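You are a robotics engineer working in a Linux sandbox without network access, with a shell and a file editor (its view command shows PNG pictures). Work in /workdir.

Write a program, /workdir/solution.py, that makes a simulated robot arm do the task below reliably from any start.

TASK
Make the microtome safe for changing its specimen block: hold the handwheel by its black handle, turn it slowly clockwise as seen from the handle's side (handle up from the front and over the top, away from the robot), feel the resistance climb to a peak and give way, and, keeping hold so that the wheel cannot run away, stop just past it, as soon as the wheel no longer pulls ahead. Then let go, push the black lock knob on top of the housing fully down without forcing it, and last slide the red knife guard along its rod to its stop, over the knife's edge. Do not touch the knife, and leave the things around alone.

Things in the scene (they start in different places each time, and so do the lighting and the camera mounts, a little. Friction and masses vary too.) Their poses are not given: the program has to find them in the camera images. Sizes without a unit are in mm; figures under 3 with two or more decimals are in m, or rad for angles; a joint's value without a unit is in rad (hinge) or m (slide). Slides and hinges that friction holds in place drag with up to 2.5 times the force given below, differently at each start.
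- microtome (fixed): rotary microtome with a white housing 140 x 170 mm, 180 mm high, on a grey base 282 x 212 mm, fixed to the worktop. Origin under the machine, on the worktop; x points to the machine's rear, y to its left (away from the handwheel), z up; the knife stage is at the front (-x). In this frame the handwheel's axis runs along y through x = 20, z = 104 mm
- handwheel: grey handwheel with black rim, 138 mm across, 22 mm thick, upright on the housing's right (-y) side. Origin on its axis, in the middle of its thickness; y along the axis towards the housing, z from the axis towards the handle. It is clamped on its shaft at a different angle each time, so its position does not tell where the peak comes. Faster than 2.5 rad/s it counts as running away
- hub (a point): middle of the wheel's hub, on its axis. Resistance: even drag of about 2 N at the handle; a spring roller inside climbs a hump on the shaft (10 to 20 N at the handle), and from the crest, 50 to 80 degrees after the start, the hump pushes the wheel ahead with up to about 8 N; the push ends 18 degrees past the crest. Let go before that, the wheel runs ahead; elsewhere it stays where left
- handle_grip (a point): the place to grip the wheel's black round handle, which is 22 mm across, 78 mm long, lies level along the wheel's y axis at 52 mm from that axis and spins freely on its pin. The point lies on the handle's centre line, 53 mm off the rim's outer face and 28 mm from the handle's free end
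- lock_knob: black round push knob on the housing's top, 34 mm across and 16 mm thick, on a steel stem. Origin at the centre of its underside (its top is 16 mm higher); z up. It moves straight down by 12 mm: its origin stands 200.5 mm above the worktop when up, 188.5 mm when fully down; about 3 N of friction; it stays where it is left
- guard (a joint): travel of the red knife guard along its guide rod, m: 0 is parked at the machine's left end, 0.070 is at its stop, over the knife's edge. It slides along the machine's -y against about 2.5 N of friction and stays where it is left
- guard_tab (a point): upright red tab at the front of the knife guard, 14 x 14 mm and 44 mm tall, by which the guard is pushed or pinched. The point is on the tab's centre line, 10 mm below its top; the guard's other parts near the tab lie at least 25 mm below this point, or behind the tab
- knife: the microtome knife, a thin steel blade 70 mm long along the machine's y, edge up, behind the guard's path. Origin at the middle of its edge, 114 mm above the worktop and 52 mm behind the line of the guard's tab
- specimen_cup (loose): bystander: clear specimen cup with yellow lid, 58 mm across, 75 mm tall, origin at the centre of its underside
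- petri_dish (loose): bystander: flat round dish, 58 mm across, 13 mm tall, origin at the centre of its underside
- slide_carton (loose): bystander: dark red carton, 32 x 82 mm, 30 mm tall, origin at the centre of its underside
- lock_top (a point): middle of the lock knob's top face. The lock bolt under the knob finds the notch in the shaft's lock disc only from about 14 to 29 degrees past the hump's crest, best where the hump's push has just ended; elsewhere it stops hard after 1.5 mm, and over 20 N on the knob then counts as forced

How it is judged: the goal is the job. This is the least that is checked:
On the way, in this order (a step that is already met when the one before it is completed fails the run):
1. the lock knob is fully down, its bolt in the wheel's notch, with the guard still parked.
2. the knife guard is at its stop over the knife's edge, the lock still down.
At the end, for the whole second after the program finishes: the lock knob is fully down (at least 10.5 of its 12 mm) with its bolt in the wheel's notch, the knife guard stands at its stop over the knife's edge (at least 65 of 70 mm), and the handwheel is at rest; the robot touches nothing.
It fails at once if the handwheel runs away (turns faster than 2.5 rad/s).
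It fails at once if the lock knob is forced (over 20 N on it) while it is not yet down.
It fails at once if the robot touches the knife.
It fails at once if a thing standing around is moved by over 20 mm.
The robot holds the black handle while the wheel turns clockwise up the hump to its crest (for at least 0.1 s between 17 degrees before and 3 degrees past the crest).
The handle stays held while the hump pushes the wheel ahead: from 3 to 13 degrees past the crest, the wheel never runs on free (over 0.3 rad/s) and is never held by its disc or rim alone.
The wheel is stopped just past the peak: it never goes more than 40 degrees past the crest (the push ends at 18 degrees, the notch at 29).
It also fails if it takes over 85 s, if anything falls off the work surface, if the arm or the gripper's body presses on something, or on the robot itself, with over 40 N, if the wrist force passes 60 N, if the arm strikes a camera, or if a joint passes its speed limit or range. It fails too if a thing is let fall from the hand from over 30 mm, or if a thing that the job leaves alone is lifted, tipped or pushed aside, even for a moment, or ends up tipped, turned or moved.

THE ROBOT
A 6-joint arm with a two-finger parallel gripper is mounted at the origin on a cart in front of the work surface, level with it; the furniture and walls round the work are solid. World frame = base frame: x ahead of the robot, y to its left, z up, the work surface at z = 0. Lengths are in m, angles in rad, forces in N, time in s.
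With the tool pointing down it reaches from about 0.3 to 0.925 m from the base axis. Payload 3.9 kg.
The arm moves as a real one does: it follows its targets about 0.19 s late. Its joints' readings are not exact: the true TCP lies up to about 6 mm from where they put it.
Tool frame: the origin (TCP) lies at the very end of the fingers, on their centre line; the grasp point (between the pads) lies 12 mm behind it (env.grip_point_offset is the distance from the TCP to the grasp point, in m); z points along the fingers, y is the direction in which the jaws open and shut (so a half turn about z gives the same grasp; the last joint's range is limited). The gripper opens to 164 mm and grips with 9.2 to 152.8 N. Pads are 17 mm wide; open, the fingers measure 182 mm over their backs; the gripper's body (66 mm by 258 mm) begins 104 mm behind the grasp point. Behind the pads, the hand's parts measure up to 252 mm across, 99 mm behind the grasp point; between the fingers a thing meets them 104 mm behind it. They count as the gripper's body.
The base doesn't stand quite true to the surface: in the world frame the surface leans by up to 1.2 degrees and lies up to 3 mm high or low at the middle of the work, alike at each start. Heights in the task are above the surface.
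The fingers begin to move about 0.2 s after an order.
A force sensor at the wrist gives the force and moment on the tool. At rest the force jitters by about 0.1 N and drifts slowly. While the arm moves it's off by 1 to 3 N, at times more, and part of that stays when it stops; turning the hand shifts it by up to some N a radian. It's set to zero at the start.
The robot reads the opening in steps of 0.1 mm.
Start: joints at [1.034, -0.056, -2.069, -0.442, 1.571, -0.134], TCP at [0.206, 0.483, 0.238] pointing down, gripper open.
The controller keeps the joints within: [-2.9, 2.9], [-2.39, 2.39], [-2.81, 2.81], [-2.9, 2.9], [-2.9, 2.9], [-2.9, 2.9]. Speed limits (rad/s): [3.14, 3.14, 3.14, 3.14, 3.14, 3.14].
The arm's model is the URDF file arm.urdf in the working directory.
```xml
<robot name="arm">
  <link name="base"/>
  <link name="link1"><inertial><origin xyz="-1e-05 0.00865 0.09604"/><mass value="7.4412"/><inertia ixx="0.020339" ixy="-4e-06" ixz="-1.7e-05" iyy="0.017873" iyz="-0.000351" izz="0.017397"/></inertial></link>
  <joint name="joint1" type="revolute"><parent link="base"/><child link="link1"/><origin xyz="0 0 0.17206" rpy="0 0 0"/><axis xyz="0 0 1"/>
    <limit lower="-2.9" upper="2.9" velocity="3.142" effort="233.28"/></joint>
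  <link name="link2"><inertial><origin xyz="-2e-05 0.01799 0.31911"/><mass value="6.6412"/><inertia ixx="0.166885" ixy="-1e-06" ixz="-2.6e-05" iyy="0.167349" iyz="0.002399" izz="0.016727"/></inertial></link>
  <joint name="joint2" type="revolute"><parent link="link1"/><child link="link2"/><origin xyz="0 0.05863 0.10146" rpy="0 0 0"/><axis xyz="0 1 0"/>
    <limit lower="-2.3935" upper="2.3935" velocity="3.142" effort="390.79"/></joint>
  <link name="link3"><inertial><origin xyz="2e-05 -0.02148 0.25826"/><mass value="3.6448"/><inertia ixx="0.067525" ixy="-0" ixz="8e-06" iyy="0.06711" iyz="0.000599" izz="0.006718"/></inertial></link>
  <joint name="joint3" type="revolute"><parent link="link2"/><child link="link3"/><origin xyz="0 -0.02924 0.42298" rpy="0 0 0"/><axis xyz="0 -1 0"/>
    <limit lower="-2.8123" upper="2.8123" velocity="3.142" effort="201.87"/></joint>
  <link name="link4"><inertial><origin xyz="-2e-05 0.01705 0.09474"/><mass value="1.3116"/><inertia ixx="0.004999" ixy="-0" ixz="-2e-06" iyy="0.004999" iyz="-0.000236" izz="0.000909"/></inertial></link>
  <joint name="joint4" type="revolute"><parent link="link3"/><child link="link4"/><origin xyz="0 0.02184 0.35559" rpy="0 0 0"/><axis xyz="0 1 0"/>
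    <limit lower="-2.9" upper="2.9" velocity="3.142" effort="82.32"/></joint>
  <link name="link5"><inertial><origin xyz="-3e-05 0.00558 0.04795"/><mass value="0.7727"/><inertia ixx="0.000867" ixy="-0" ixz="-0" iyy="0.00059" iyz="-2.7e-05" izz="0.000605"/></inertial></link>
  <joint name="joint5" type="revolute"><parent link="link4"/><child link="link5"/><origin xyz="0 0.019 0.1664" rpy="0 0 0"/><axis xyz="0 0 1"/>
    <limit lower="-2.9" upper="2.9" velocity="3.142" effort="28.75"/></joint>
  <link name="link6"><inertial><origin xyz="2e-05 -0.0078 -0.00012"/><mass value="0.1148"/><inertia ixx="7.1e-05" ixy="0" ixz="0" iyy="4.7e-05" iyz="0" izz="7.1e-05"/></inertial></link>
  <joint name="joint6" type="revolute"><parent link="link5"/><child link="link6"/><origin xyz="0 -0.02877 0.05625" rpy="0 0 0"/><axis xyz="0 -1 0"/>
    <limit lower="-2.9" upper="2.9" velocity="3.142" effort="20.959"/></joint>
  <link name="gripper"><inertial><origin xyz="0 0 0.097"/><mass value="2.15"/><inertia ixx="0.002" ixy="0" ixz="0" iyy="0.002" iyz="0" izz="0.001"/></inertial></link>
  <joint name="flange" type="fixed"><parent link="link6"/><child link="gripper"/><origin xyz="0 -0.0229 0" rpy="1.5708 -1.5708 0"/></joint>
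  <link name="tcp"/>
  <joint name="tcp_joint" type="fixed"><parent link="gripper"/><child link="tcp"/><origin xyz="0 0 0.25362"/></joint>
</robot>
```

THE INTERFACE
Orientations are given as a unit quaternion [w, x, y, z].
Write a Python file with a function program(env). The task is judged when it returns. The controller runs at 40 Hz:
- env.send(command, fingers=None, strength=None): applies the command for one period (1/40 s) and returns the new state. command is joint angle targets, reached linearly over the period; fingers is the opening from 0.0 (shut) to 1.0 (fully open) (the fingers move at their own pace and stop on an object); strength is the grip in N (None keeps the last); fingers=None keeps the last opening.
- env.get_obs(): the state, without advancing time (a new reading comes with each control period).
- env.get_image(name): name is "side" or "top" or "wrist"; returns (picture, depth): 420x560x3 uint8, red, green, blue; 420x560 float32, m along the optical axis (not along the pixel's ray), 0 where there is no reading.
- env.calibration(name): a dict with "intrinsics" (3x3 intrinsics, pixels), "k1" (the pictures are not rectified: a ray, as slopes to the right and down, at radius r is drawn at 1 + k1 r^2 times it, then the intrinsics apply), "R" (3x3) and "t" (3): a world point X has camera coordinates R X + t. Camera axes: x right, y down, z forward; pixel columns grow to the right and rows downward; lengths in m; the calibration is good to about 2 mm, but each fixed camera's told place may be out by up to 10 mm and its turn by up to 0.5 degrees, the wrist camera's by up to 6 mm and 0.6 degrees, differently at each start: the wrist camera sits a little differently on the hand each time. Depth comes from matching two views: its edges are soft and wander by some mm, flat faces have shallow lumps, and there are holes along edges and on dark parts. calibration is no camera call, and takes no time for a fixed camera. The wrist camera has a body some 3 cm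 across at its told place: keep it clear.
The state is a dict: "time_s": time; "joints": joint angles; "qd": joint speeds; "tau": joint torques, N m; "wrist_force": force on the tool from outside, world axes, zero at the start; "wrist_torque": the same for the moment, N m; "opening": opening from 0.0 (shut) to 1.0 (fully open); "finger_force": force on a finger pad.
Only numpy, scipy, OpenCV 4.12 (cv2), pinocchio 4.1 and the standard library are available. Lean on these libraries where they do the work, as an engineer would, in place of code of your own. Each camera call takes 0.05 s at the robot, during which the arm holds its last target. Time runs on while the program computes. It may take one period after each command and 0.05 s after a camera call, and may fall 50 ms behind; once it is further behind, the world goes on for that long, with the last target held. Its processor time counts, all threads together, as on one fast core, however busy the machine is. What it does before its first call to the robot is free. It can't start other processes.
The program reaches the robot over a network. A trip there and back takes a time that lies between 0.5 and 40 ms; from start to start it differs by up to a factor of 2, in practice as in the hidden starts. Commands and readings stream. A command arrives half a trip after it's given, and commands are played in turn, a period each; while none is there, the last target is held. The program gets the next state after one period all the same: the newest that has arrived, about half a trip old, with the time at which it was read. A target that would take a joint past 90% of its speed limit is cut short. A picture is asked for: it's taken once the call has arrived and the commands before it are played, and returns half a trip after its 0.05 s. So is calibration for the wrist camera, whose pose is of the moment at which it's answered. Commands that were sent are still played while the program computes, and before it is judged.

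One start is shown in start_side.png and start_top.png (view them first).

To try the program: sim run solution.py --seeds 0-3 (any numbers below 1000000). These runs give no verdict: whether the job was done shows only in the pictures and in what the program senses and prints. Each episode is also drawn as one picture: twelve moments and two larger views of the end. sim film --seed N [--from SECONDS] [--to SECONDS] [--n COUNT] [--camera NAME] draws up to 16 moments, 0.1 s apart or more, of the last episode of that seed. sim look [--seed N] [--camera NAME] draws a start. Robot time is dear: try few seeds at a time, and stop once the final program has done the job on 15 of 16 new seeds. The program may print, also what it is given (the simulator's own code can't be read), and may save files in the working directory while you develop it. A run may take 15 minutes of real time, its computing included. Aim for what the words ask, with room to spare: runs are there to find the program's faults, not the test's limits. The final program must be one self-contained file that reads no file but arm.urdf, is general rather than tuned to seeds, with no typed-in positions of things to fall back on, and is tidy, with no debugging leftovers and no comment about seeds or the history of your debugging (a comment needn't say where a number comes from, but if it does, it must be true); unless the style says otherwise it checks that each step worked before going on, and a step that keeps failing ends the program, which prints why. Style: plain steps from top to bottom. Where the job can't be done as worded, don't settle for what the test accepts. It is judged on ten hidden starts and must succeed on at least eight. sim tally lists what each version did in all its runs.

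View /workdir/start_side.png

View /workdir/start_top.png

```bash
cd /workdir; ls -la; cat arm.urdf | head -50; sim --help; sim run --help; sim look --help; sim film --help; nproc; which python python3; python3 -c "import matplotlib; print(matplotlib.__version__)"
```

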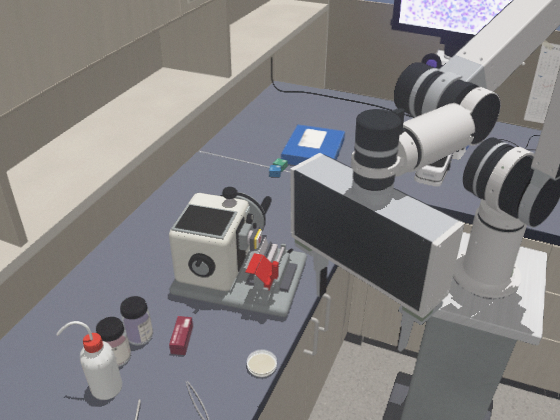

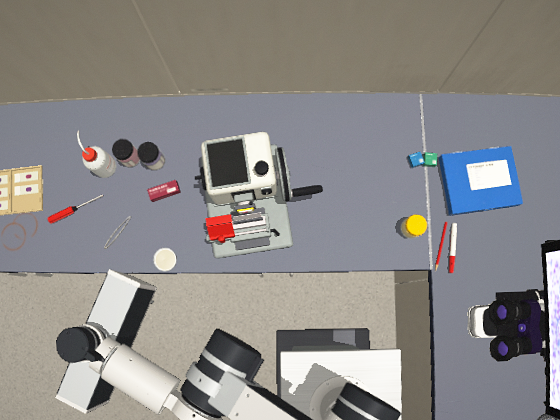

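```text
total 700
drwxr-xr-x  3 agent agent   4096 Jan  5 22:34 .
drwxr-xr-x 23 root  root    4096 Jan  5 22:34 ..
-rw-r--r--  1 agent agent   3058 Jan  1  1970 arm.urdf
drwxr-xr-x  2 agent agent   4096 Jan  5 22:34 pics
-rw-r--r--  1 agent agent 359949 Jan  1  1970 start_side.png
-rw-r--r--  1 agent agent 337816 Jan  1  1970 start_top.png
<robot name="arm">
  <link name="base"/>
  <link name="link1"><inertial><origin xyz="-1e-05 0.00865 0.09604"/><mass value="7.4412"/><inertia ixx="0.020339" ixy="-4e-06" ixz="-1.7e-05" iyy="0.017873" iyz="-0.000351" izz="0.017397"/></inertial></link>
  <joint name="joint1" type="revolute"><parent link="base"/><child link="link1"/><origin xyz="0 0 0.17206" rpy="0 0 0"/><axis xyz="0 0 1"/>
    <limit lower="-2.9" upper="2.9" velocity="3.142" effort="233.28"/></joint>
  <link name="link2"><inertial><origin xyz="-2e-05 0.01799 0.31911"/><mass value="6.6412"/><inertia ixx="0.166885" ixy="-1e-06" ixz="-2.6e-05" iyy="0.167349" iyz="0.002399" izz="0.016727"/></inertial></link>
  <joint name="joint2" type="revolute"><parent link="link1"/><child link="link2"/><origin xyz="0 0.05863 0.10146" rpy="0 0 0"/><axis xyz="0 1 0"/>
    <limit lower="-2.3935" upper="2.3935" velocity="3.142" effort="390.79"/></joint>
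  <link name="link3"><inertial><origin xyz="2e-05 -0.02148 0.25826"/><mass value="3.6448"/><inertia ixx="0.067525" ixy="-0" ixz="8e-06" iyy="0.06711" iyz="0.000599" izz="0.006718"/></inertial></link>
  <joint name="joint3" type="revolute"><parent link="link2"/><child link="link3"/><origin xyz="0 -0.02924 0.42298" rpy="0 0 0"/><axis xyz="0 -1 0"/>
    <limit lower="-2.8123" upper="2.8123" velocity="3.142" effort="201.87"/></joint>
  <link name="link4"><inertial><origin xyz="-2e-05 0.01705 0.09474"/><mass value="1.3116"/><inertia ixx="0.004999" ixy="-0" ixz="-2e-06" iyy="0.004999" iyz="-0.000236" izz="0.000909"/></inertial></link>
  <joint name="joint4" type="revolute"><parent link="link3"/><child link="link4"/><origin xyz="0 0.02184 0.35559" rpy="0 0 0"/><axis xyz="0 1 0"/>
    <limit lower="-2.9" upper="2.9" velocity="3.142" effort="82.32"/></joint>
  <link name="link5"><inertial><origin xyz="-3e-05 0.00558 0.04795"/><mass value="0.7727"/><inertia ixx="0.000867" ixy="-0" ixz="-0" iyy="0.00059" iyz="-2.7e-05" izz="0.000605"/></inertial></link>
  <joint name="joint5" type="revolute"><parent link="link4"/><child link="link5"/><origin xyz="0 0.019 0.1664" rpy="0 0 0"/><axis xyz="0 0 1"/>
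    <limit lower="-2.9" upper="2.9" velocity="3.142" effort="28.75"/></joint>
  <link name="link6"><inertial><origin xyz="2e-05 -0.0078 -0.00012"/><mass value="0.1148"/><inertia ixx="7.1e-05" ixy="0" ixz="0" iyy="4.7e-05" iyz="0" izz="7.1e-05"/></inertial></link>
  <joint name="joint6" type="revolute"><parent link="link5"/><child link="link6"/><origin xyz="0 -0.02877 0.05625" rpy="0 0 0"/><axis xyz="0 -1 0"/>
    <limit lower="-2.9" upper="2.9" velocity="3.142" effort="20.959"/></joint>
  <link name="gripper"><inertial><origin xyz="0 0 0.097"/><mass value="2.15"/><inertia ixx="0.002" ixy="0" ixz="0" iyy="0.002" iyz="0" izz="0.001"/></inertial></link>
  <joint name="flange" type="fixed"><parent link="link6"/><child link="gripper"/><origin xyz="0 -0.0229 0" rpy="1.5708 -1.5708 0"/></joint>
  <link name="tcp"/>
  <joint name="tcp_joint" type="fixed"><parent link="gripper"/><child link="tcp"/><origin xyz="0 0 0.25362"/></joint>
</robot>usage: sim [-h] {run,look,film,tally} ...

positional arguments:
  {run,look,film,tally}

options:
  -h, --help            show this help message and exit
usage: sim run [-h] [--seeds SEEDS] [--film] program

positional arguments:
  program

options:
  -h, --help     show this help message and exit
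  --seeds SEEDS
  --film
usage: sim look [-h] [--seed SEED] [--camera CAMERA]

options:
  -h, --help       show this help message and exit
  --seed SEED
  --camera CAMERA
usage: sim film [-h] [--seed SEED] [--from START] [--to STOP] [--n N]
                [--camera CAMERA]

options:
  -h, --help       show this help message and exit
  --seed SEED
  --from START
  --to STOP
  --n N
  --camera CAMERA
4
/bin/python
/bin/python3
Traceback (most recent call last):
  File "<string>", line 1, in <module>
    import matplotlib; print(matplotlib.__version__)
    ^^^^^^^^^^^^^^^^^
ModuleNotFoundError: No module named 'matplotlib'
```

```bash
cd /workdir; mkdir -p dev data; cat > dev/cap.py <<'E'
import numpy as np, pickle, time, os
def program(env):
    d={}
    for n in ("side","top","wrist"):
        d[n]=(env.get_image(n),env.calibration(n))
    d['obs']=env.get_obs()
    print(d['obs'], env.grip_point_offset, [a for a in dir(env) if not a.startswith('_')])
    for n in ("side","top","wrist"):
        c=d[n][1]; print(n,c, -np.array(c['R']).T@np.array(c['t']))
    pickle.dump(d,open('/workdir/data/cap_%d.pkl'%(abs(hash(d['top'][0][0].tobytes()))%100000),'wb'))
E
sim run dev/cap.py --seeds 0-3; ls data pics; sim look --seed 1
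```

```text
seed 0: ran (1.56 s)
  peaks (forces smoothed over 0.04 s; joint_speed as a share of its limit): {'wrist_N': 0.03, 'joint_speed': 0.0}
  printed:
    {'time_s': 0.25, 'joints': array([ 1.03382   , -0.05597177, -2.06957907, -0.44138157,  1.57080964,
           -0.13422175]), 'qd': array([0.00091865, 0.00062664, 0.00019033, 0.00015831, 0.00051018,
           0.00131263]), 'tau': array([ 3.82374482e-01, -2.71820271e+01,  2.93225453e+01, -7.69413050e+00,
            2.94627198e-02,  2.88153262e-02]), 'wrist_force': array([-0.05813706, -0.0968289 ,  0.00346138]), 'wrist_torque': array([ 0.00214594,  0.00243626, -0.00303   ]), 'finger_force': 0.0, 'opening': 1.000438863830306} 0.0115 ['MotionError', 'calibration', 'get_image', 'get_obs', 'grip_point_offset', 'send']
    side {'intrinsics': array([[564.21478481,   0.        , 271.18333665],
           [  0.        , 564.21478481, 210.48734728],
           [  0.        ,   0.        ,   1.        ]]), 'k1': -0.15386655866546012, 'R': array([[-0.91535286, -0.40186553, -0.02516423],
           [-0.22011311,  0.55173794, -0.8044473 ],
           [ 0.3371637 , -0.73081416, -0.59349078]]), 't': array([0.50800513, 0.13833385, 1.364066  ])} [0.03553949 1.12470447 0.93362644]
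    top {'intrinsics': array([[548.67367755,   0.        , 275.68419509],
           [  0.        , 548.67367755, 206.55145269],
           [  0.        ,   0.        ,   1.        ]]), 'k1': -0.208498554213066, 'R': array([[-2.07739977e-04, -9.99992318e-01, -3.91423964e-03],
           [-9.85965849e-01,  8.58293555e-04, -1.66944924e-01],
           [ 1.66947001e-01,  3.82462548e-03, -9.85958453e-01]]), 't': array([0.16486787, 0.5297362 , 1.36586248])} [0.29430941 0.15918803 1.43576576]
    wrist {'intrinsics': array([[355.08587131,   0.        , 278.80908823],
           [  0.        , 355.08587131, 214.37423463],
           [  0.        ,   0.        ,   1.        ]]), 'k1': -0.012827983576854418, 'R': array([[ 9.20102735e-01, -3.91677107e-01,  1.75610877e-05],
           [-3.81986582e-01, -8.97328460e-01,  2.21106053e-01],
           [-8.65864211e-02, -2.03446992e-01, -9.75249770e-01]]), 't': array([0.00885903, 0.4827647 , 0.59406426])} [0.22769632 0.55752897 0.47261868]
seed 1: ran (1.55 s)
  peaks (forces smoothed over 0.04 s; joint_speed as a share of its limit): {'wrist_N': 0.03, 'joint_speed': 0.0}
  printed:
    {'time_s': 0.2417, 'joints': array([ 1.03378832, -0.05596871, -2.06952662, -0.44135152,  1.57082501,
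           -0.13417794]), 'qd': array([ 6.34141027e-04,  5.01305687e-04, -3.89375619e-04, -5.06180613e-05,
            7.98355150e-04,  4.03703210e-04]), 'tau': array([  0.31900963, -27.17308604,  29.32112658,  -7.71928061,
             0.06336825,  -0.0390459 ]), 'wrist_force': array([0.01733065, 0.04246963, 0.02226237]), 'wrist_torque': array([-0.00536   , -0.00187699,  0.00154748]), 'finger_force': 0.0, 'opening': 1.000438863830306} 0.0115 ['MotionError', 'calibration', 'get_image', 'get_obs', 'grip_point_offset', 'send']
    side {'intrinsics': array([[564.21478481,   0.        , 271.18333665],
           [  0.        , 564.21478481, 210.48734728],
           [  0.        ,   0.        ,   1.        ]]), 'k1': -0.15386655866546012, 'R': array([[-0.92308871, -0.3840796 , -0.01975077],
           [-0.2181573 ,  0.56522557, -0.79556738],
           [ 0.31672485, -0.73007049, -0.60554311]]), 't': array([0.50142255, 0.13514075, 1.38745885])} [0.05289674 1.12914393 0.9575832 ]
    top {'intrinsics': array([[548.67367755,   0.        , 275.68419509],
           [  0.        , 548.67367755, 206.55145269],
           [  0.        ,   0.        ,   1.        ]]), 'k1': -0.208498554213066, 'R': array([[-0.01899556, -0.99980965, -0.00445293],
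           [-0.98953826,  0.0194371 , -0.14295533],
           [ 0.14301467,  0.00169082, -0.98971912]]), 't': array([0.16187612, 0.4874426 , 1.37168003])} [0.28924767 0.15005157 1.4279813 ]
    wrist {'intrinsics': array([[355.08587131,   0.        , 278.80908823],
           [  0.        , 355.08587131, 214.37423463],
           [  0.        ,   0.        ,   1.        ]]), 'k1': -0.012827983576854418, 'R': array([[ 9.20102861e-01, -3.91676813e-01,  1.75096887e-05],
           [-3.81986269e-01, -8.97328553e-01,  2.21106217e-01],
           [-8.65864663e-02, -2.03447151e-01, -9.75249732e-01]]), 't': array([0.00885154, 0.48276498, 0.59405972])} [0.2277028  0.5575255  0.47261409]
seed 2: ran (1.55 s)
  peaks (forces smoothed over 0.04 s; joint_speed as a share of its limit): {'wrist_N': 0.03, 'joint_speed': 0.0}
  printed:
    {'time_s': 0.2417, 'joints': array([ 1.03381709, -0.05593628, -2.0695302 , -0.44138138,  1.57079539,
           -0.13419351]), 'qd': array([ 0.00050495, -0.0003985 , -0.00147785, -0.0008508 , -0.00020011,
           -0.00020995]), 'tau': array([ 3.38850315e-01, -2.71692078e+01,  2.93480023e+01, -7.72142716e+00,
            7.81243286e-02, -9.62148409e-03]), 'wrist_force': array([ 0.06084535, -0.01851623, -0.01552818]), 'wrist_torque': array([-0.00512749,  0.00029501,  0.0053268 ]), 'finger_force': 0.0, 'opening': 1.000438863830306} 0.0115 ['MotionError', 'calibration', 'get_image', 'get_obs', 'grip_point_offset', 'send']
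    side {'intrinsics': array([[564.21478481,   0.        , 271.18333665],
           [  0.        , 564.21478481, 210.48734728],
           [  0.        ,   0.        ,   1.        ]]), 'k1': -0.15386655866546012, 'R': array([[-0.91291431, -0.40623661, -0.03948771],
           [-0.21708718,  0.56521028, -0.7958709 ],
           [ 0.34563076, -0.71798966, -0.60417731]]), 't': array([0.54929833, 0.13490839, 1.36448461])} [0.05914134 1.12657933 0.95345084]
    top {'intrinsics': array([[548.67367755,   0.        , 275.68419509],
           [  0.        , 548.67367755, 206.55145269],
           [  0.        ,   0.        ,   1.        ]]), 'k1': -0.208498554213066, 'R': array([[-0.02961243, -0.9994572 , -0.01443664],
           [-0.98587581,  0.03158576, -0.16447254],
           [ 0.16483926,  0.0093623 , -0.98627601]]), 't': array([0.16968997, 0.51050026, 1.39383284])} [0.27855642 0.14042384 1.46111692]
    wrist {'intrinsics': array([[355.08587131,   0.        , 278.80908823],
           [  0.        , 355.08587131, 214.37423463],
           [  0.        ,   0.        ,   1.        ]]), 'k1': -0.012827983576854418, 'R': array([[ 9.20102861e-01, -3.91676813e-01,  1.75096887e-05],
           [-3.81986269e-01, -8.97328553e-01,  2.21106217e-01],
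           [-8.65864663e-02, -2.03447151e-01, -9.75249732e-01]]), 't': array([0.00884111, 0.48277448, 0.59405775])} [0.22771585 0.55752954 0.47261007]
seed 3: ran (1.54 s)
  peaks (forces smoothed over 0.04 s; joint_speed as a share of its limit): {'wrist_N': 0.03, 'joint_speed': 0.0}
  printed:
    {'time_s': 0.2333, 'joints': array([ 1.03381427, -0.05596852, -2.06955698, -0.44137437,  1.5707696 ,
           -0.13417676]), 'qd': array([-1.03724119e-03,  2.25238174e-04, -8.20135577e-05, -9.70936903e-04,
           -5.71189673e-04, -2.13758995e-05]), 'tau': array([ 3.68024995e-01, -2.71699732e+01,  2.93040986e+01, -7.75194447e+00,
            1.08557104e-01, -1.60310306e-02]), 'wrist_force': array([-0.00549257, -0.04334587, -0.02199922]), 'wrist_torque': array([0.00537323, 0.00329436, 0.0015806 ]), 'finger_force': 0.0, 'opening': 1.000438863830306} 0.0115 ['MotionError', 'calibration', 'get_image', 'get_obs', 'grip_point_offset', 'send']
    side {'intrinsics': array([[564.21478481,   0.        , 271.18333665],
           [  0.        , 564.21478481, 210.48734728],
           [  0.        ,   0.        ,   1.        ]]), 'k1': -0.15386655866546012, 'R': array([[-0.89658926, -0.44278041,  0.00855604],
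           [-0.27331487,  0.53802903, -0.79738557],
           [ 0.34846331, -0.71726583, -0.60340952]]), 't': array([0.52162921, 0.16165181, 1.36899141])} [0.03482571 1.12592459 0.95049819]
    top {'intrinsics': array([[548.67367755,   0.        , 275.68419509],
           [  0.        , 548.67367755, 206.55145269],
           [  0.        ,   0.        ,   1.        ]]), 'k1': -0.208498554213066, 'R': array([[-0.01217464, -0.99989339, -0.00806191],
           [-0.9885884 ,  0.01324687, -0.15005833],
           [ 0.15014913,  0.00614301, -0.98864427]]), 't': array([0.15557073, 0.50661157, 1.39395247])} [0.29342359 0.14028006 1.45539861]
    wrist {'intrinsics': array([[355.08587131,   0.        , 278.80908823],
           [  0.        , 355.08587131, 214.37423463],
           [  0.        ,   0.        ,   1.        ]]), 'k1': -0.012827983576854418, 'R': array([[ 9.20102861e-01, -3.91676813e-01,  1.75096887e-05],
           [-3.81986269e-01, -8.97328553e-01,  2.21106217e-01],
           [-8.65864663e-02, -2.03447151e-01, -9.75249732e-01]]), 't': array([0.00885366, 0.48276612, 0.59406167])} [0.22770145 0.55752775 0.47261574]
4 run
data:
cap_19544.pkl
cap_50558.pkl
cap_78528.pkl
cap_86256.pkl

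pics:
picture: /workdir/pics/look_1.png
```

```bash
cd /workdir; cat > dev/v.py <<'E'
import pickle,glob,cv2,numpy as np,os
fs=sorted(glob.glob('data/cap_*.pkl'),key=os.path.getmtime)
rows=[]
for f in fs:
    d=pickle.load(open(f,'rb'))
    (im,dp),c=d['top']; (s,sd),_=d['side']
    a=cv2.resize(im[100:290,150:380],None,fx=2.2,fy=2.2,interpolation=cv2.INTER_CUBIC)
    D=cv2.applyColorMap(np.clip((1.55-dp)/0.35*255,0,255).astype(np.uint8),cv2.COLORMAP_JET); D[dp==0]=0
    b=cv2.resize(D[100:290,150:380],None,fx=2.2,fy=2.2,interpolation=0)
    e=cv2.resize(s[150:340,130:360],None,fx=2.2,fy=2.2,interpolation=cv2.INTER_CUBIC)
    rows.append(np.hstack([a[...,::-1],b,e[...,::-1]]))
cv2.imwrite('pics/v.png',np.vstack(rows))
E
python dev/v.py
```

View /workdir/pics/v.png

View /workdir/pics/look_1.png

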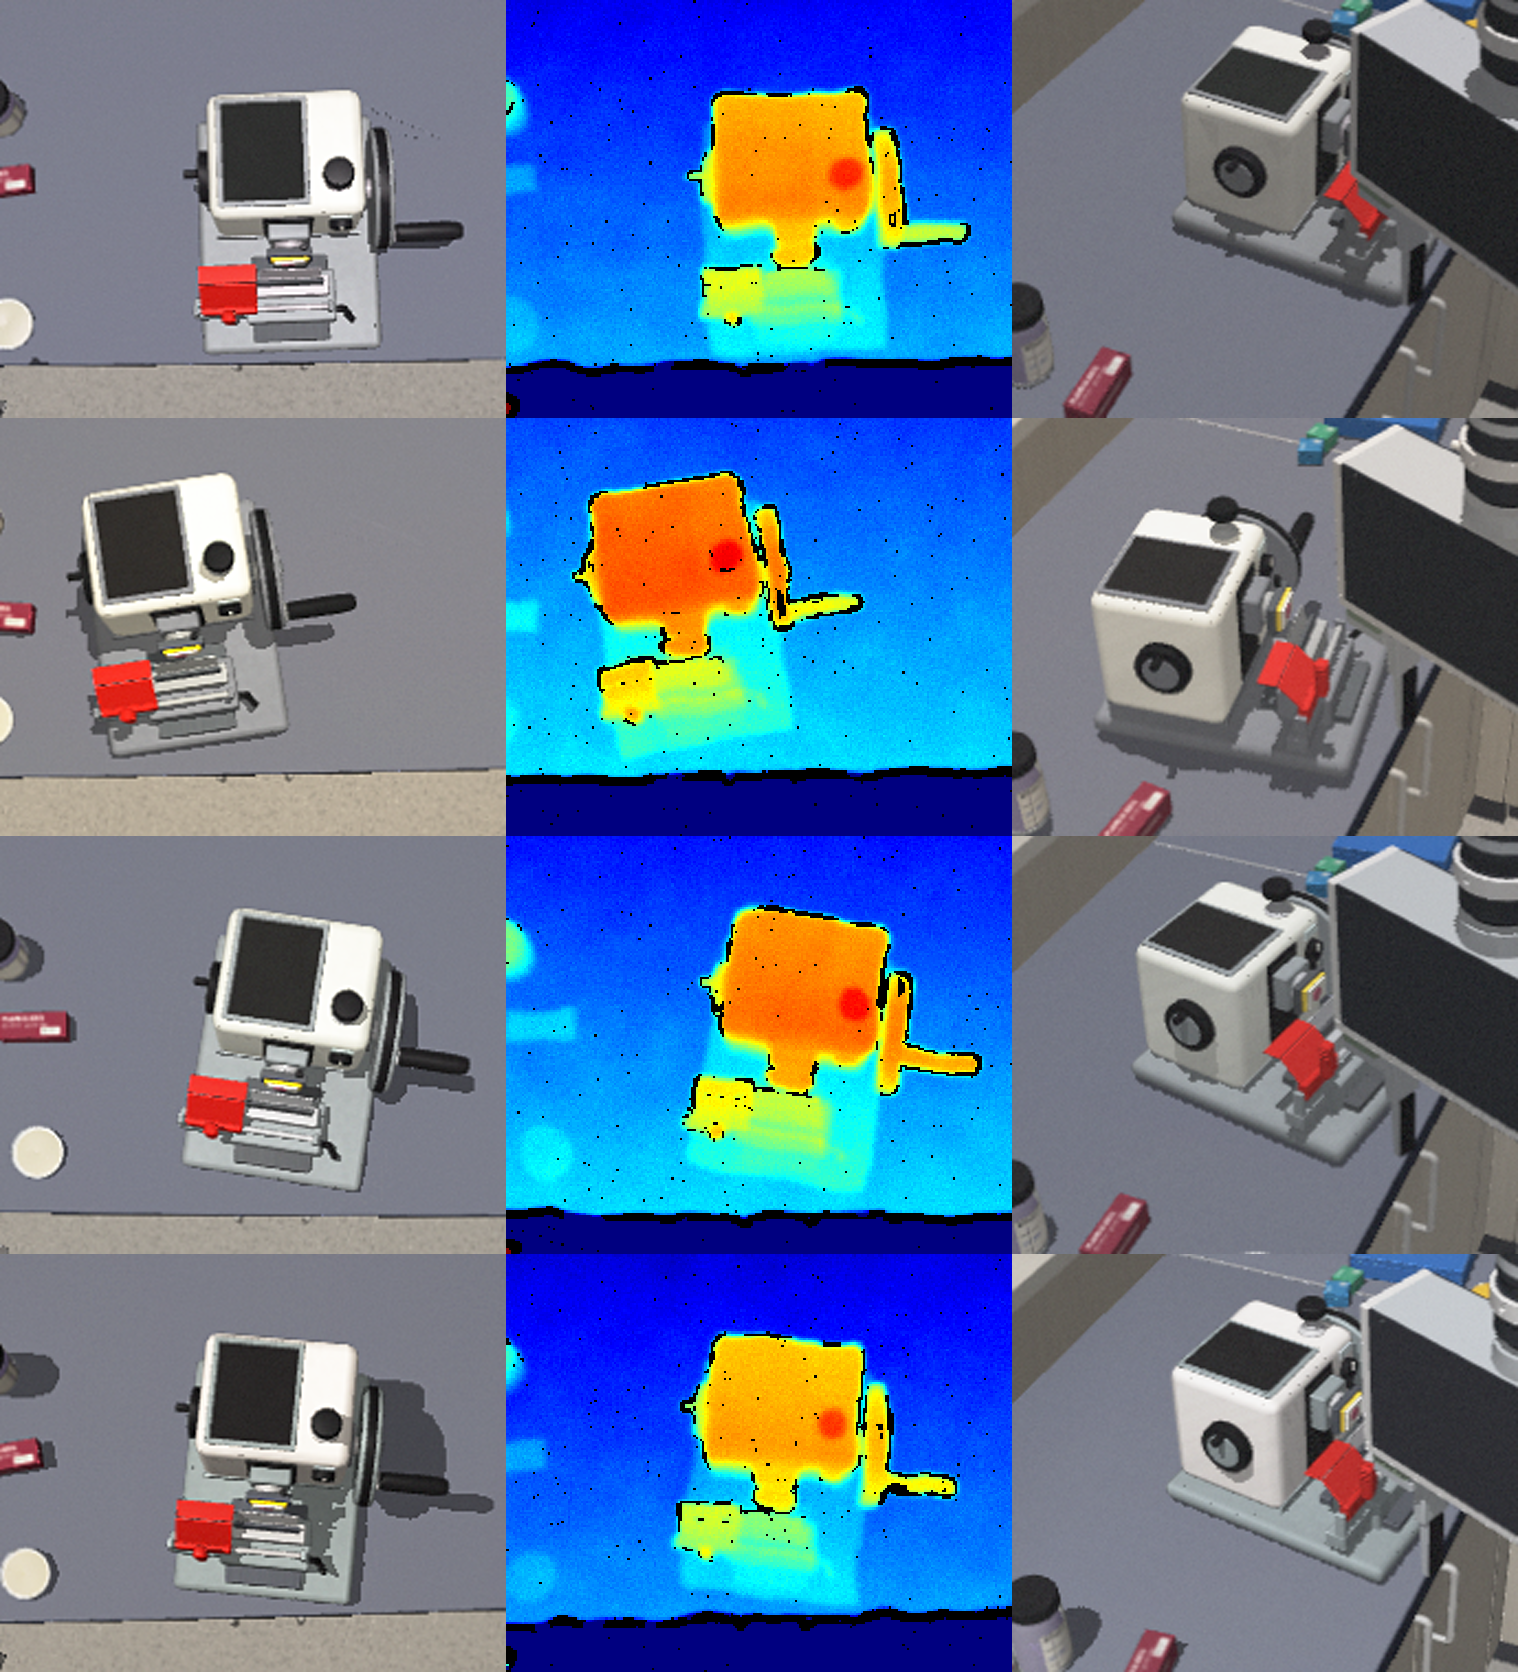

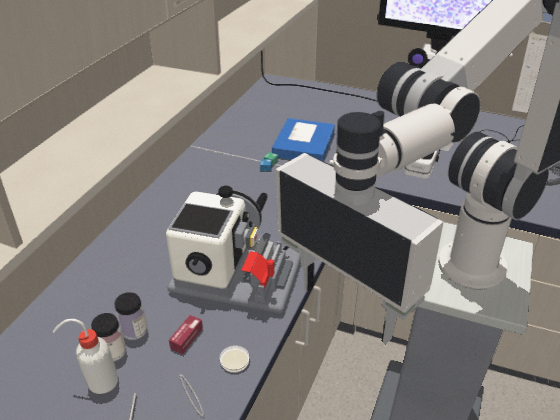

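```bash
cd /workdir; cat > dev/lib.py <<'E'
import pickle,glob,cv2,numpy as np,os
def cloud(dp,c):
    K=np.array(c['intrinsics']);v,u=np.mgrid[:420,:560]
    p=cv2.undistortPointsIter(np.stack([u,v],-1).reshape(-1,1,2).astype(np.float64),K,np.array([c['k1'],0,0,0]),None,None,(3,30,1e-9)).reshape(420,560,2)
    P=np.dstack([p,np.ones((420,560))])*dp[...,None]
    return (P-c['t'])@np.array(c['R'])
def plot(P,C,a,b,lo,hi,s,grid=0.05,order=None):
    W=int((hi[0]-lo[0])*s);H=int((hi[1]-lo[1])*s)
    im=np.full((H,W,3),(200,255,200),np.uint8)
    if order is not None: o=np.argsort(order);P=P[o];C=C[o]
    u=((P[:,a]-lo[0])*s).astype(int);v=((hi[1]-P[:,b])*s).astype(int)
    m=(u>=0)&(u<W-1)&(v>=0)&(v<H-1)
    for du in(0,1):
      for dv in (0,1): im[v[m]+dv,u[m]+du]=C[m][:,::-1]
    for g in np.arange(np.ceil(lo[0]/grid),hi[0]/grid)*grid:
        x=int((g-lo[0])*s);im[::3,min(x,W-1)]=(255,0,0);cv2.putText(im,'%d'%round(g*1000),(x+2,12),0,.35,(255,0,255))
    for g in np.arange(np.ceil(lo[1]/grid),hi[1]/grid)*grid:
        y=int((hi[1]-g)*s);im[min(y,H-1),::3]=(255,0,0);cv2.putText(im,'%d'%round(g*1000),(2,y-2),0,.35,(255,0,255))
    return im
E
cat > dev/v2.py <<'E'
from lib import *
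import pinocchio as pin
fs=sorted(glob.glob('data/cap_*.pkl'),key=os.path.getmtime)
d=pickle.load(open(fs[0],'rb'))
Ps=[];Cs=[]
for n in('top','side'):
    (im,dp),c=d[n];P=cloud(dp,c);Ps.append(P[dp>0]);Cs.append(im[dp>0])
P=np.vstack(Ps);C=np.vstack(Cs)
a=plot(P,C,0,1,(-.1,-.6),(1.2,.8),600,.1,P[:,2])
m=(abs(P[:,1]-.2)<.5)
b=plot(P[m],C[m],0,2,(-.1,-.2),(1.2,1.2),600,.1)
cv2.imwrite('pics/v.png',np.hstack([a[:835],b[:835]]))
cv2.imwrite('pics/w.png',d['wrist'][0][0][...,::-1])
m=pin.buildModelFromUrdf('arm.urdf');D=m.createData();pin.framesForwardKinematics(m,D,d['obs']['joints'])
T=D.oMf[m.getFrameId('tcp')];print(T)
c=d['wrist'][1];print(T.inverse()*pin.SE3(c['R'],c['t']).inverse())
for i in range(1,7):print(D.oMi[i].translation)
E
python dev/v2.py
```

View /workdir/pics/v.png

View /workdir/pics/w.png

```text
  R =
    0.392004     0.919963 -0.000705659
    0.919963    -0.392004  -0.00123045
 -0.00140859 -0.000166837    -0.999999
  p = 0.205588 0.482608 0.237875

  R =
 0.000355506     -0.97556    -0.219732
           1    0.0003062  0.000258446
-0.000184848    -0.219732      0.97556
  p =   0.0772608 -0.00906473   -0.234848

[0.      0.      0.17206]
[-0.0503782   0.02999189  0.27352   ]
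[-0.03735732 -0.00529673  0.69583769]
[0.10823418 0.28195148 0.54348018]
[0.17702933 0.43465096 0.54324426]
[0.20578351 0.48294865 0.51439454]
```

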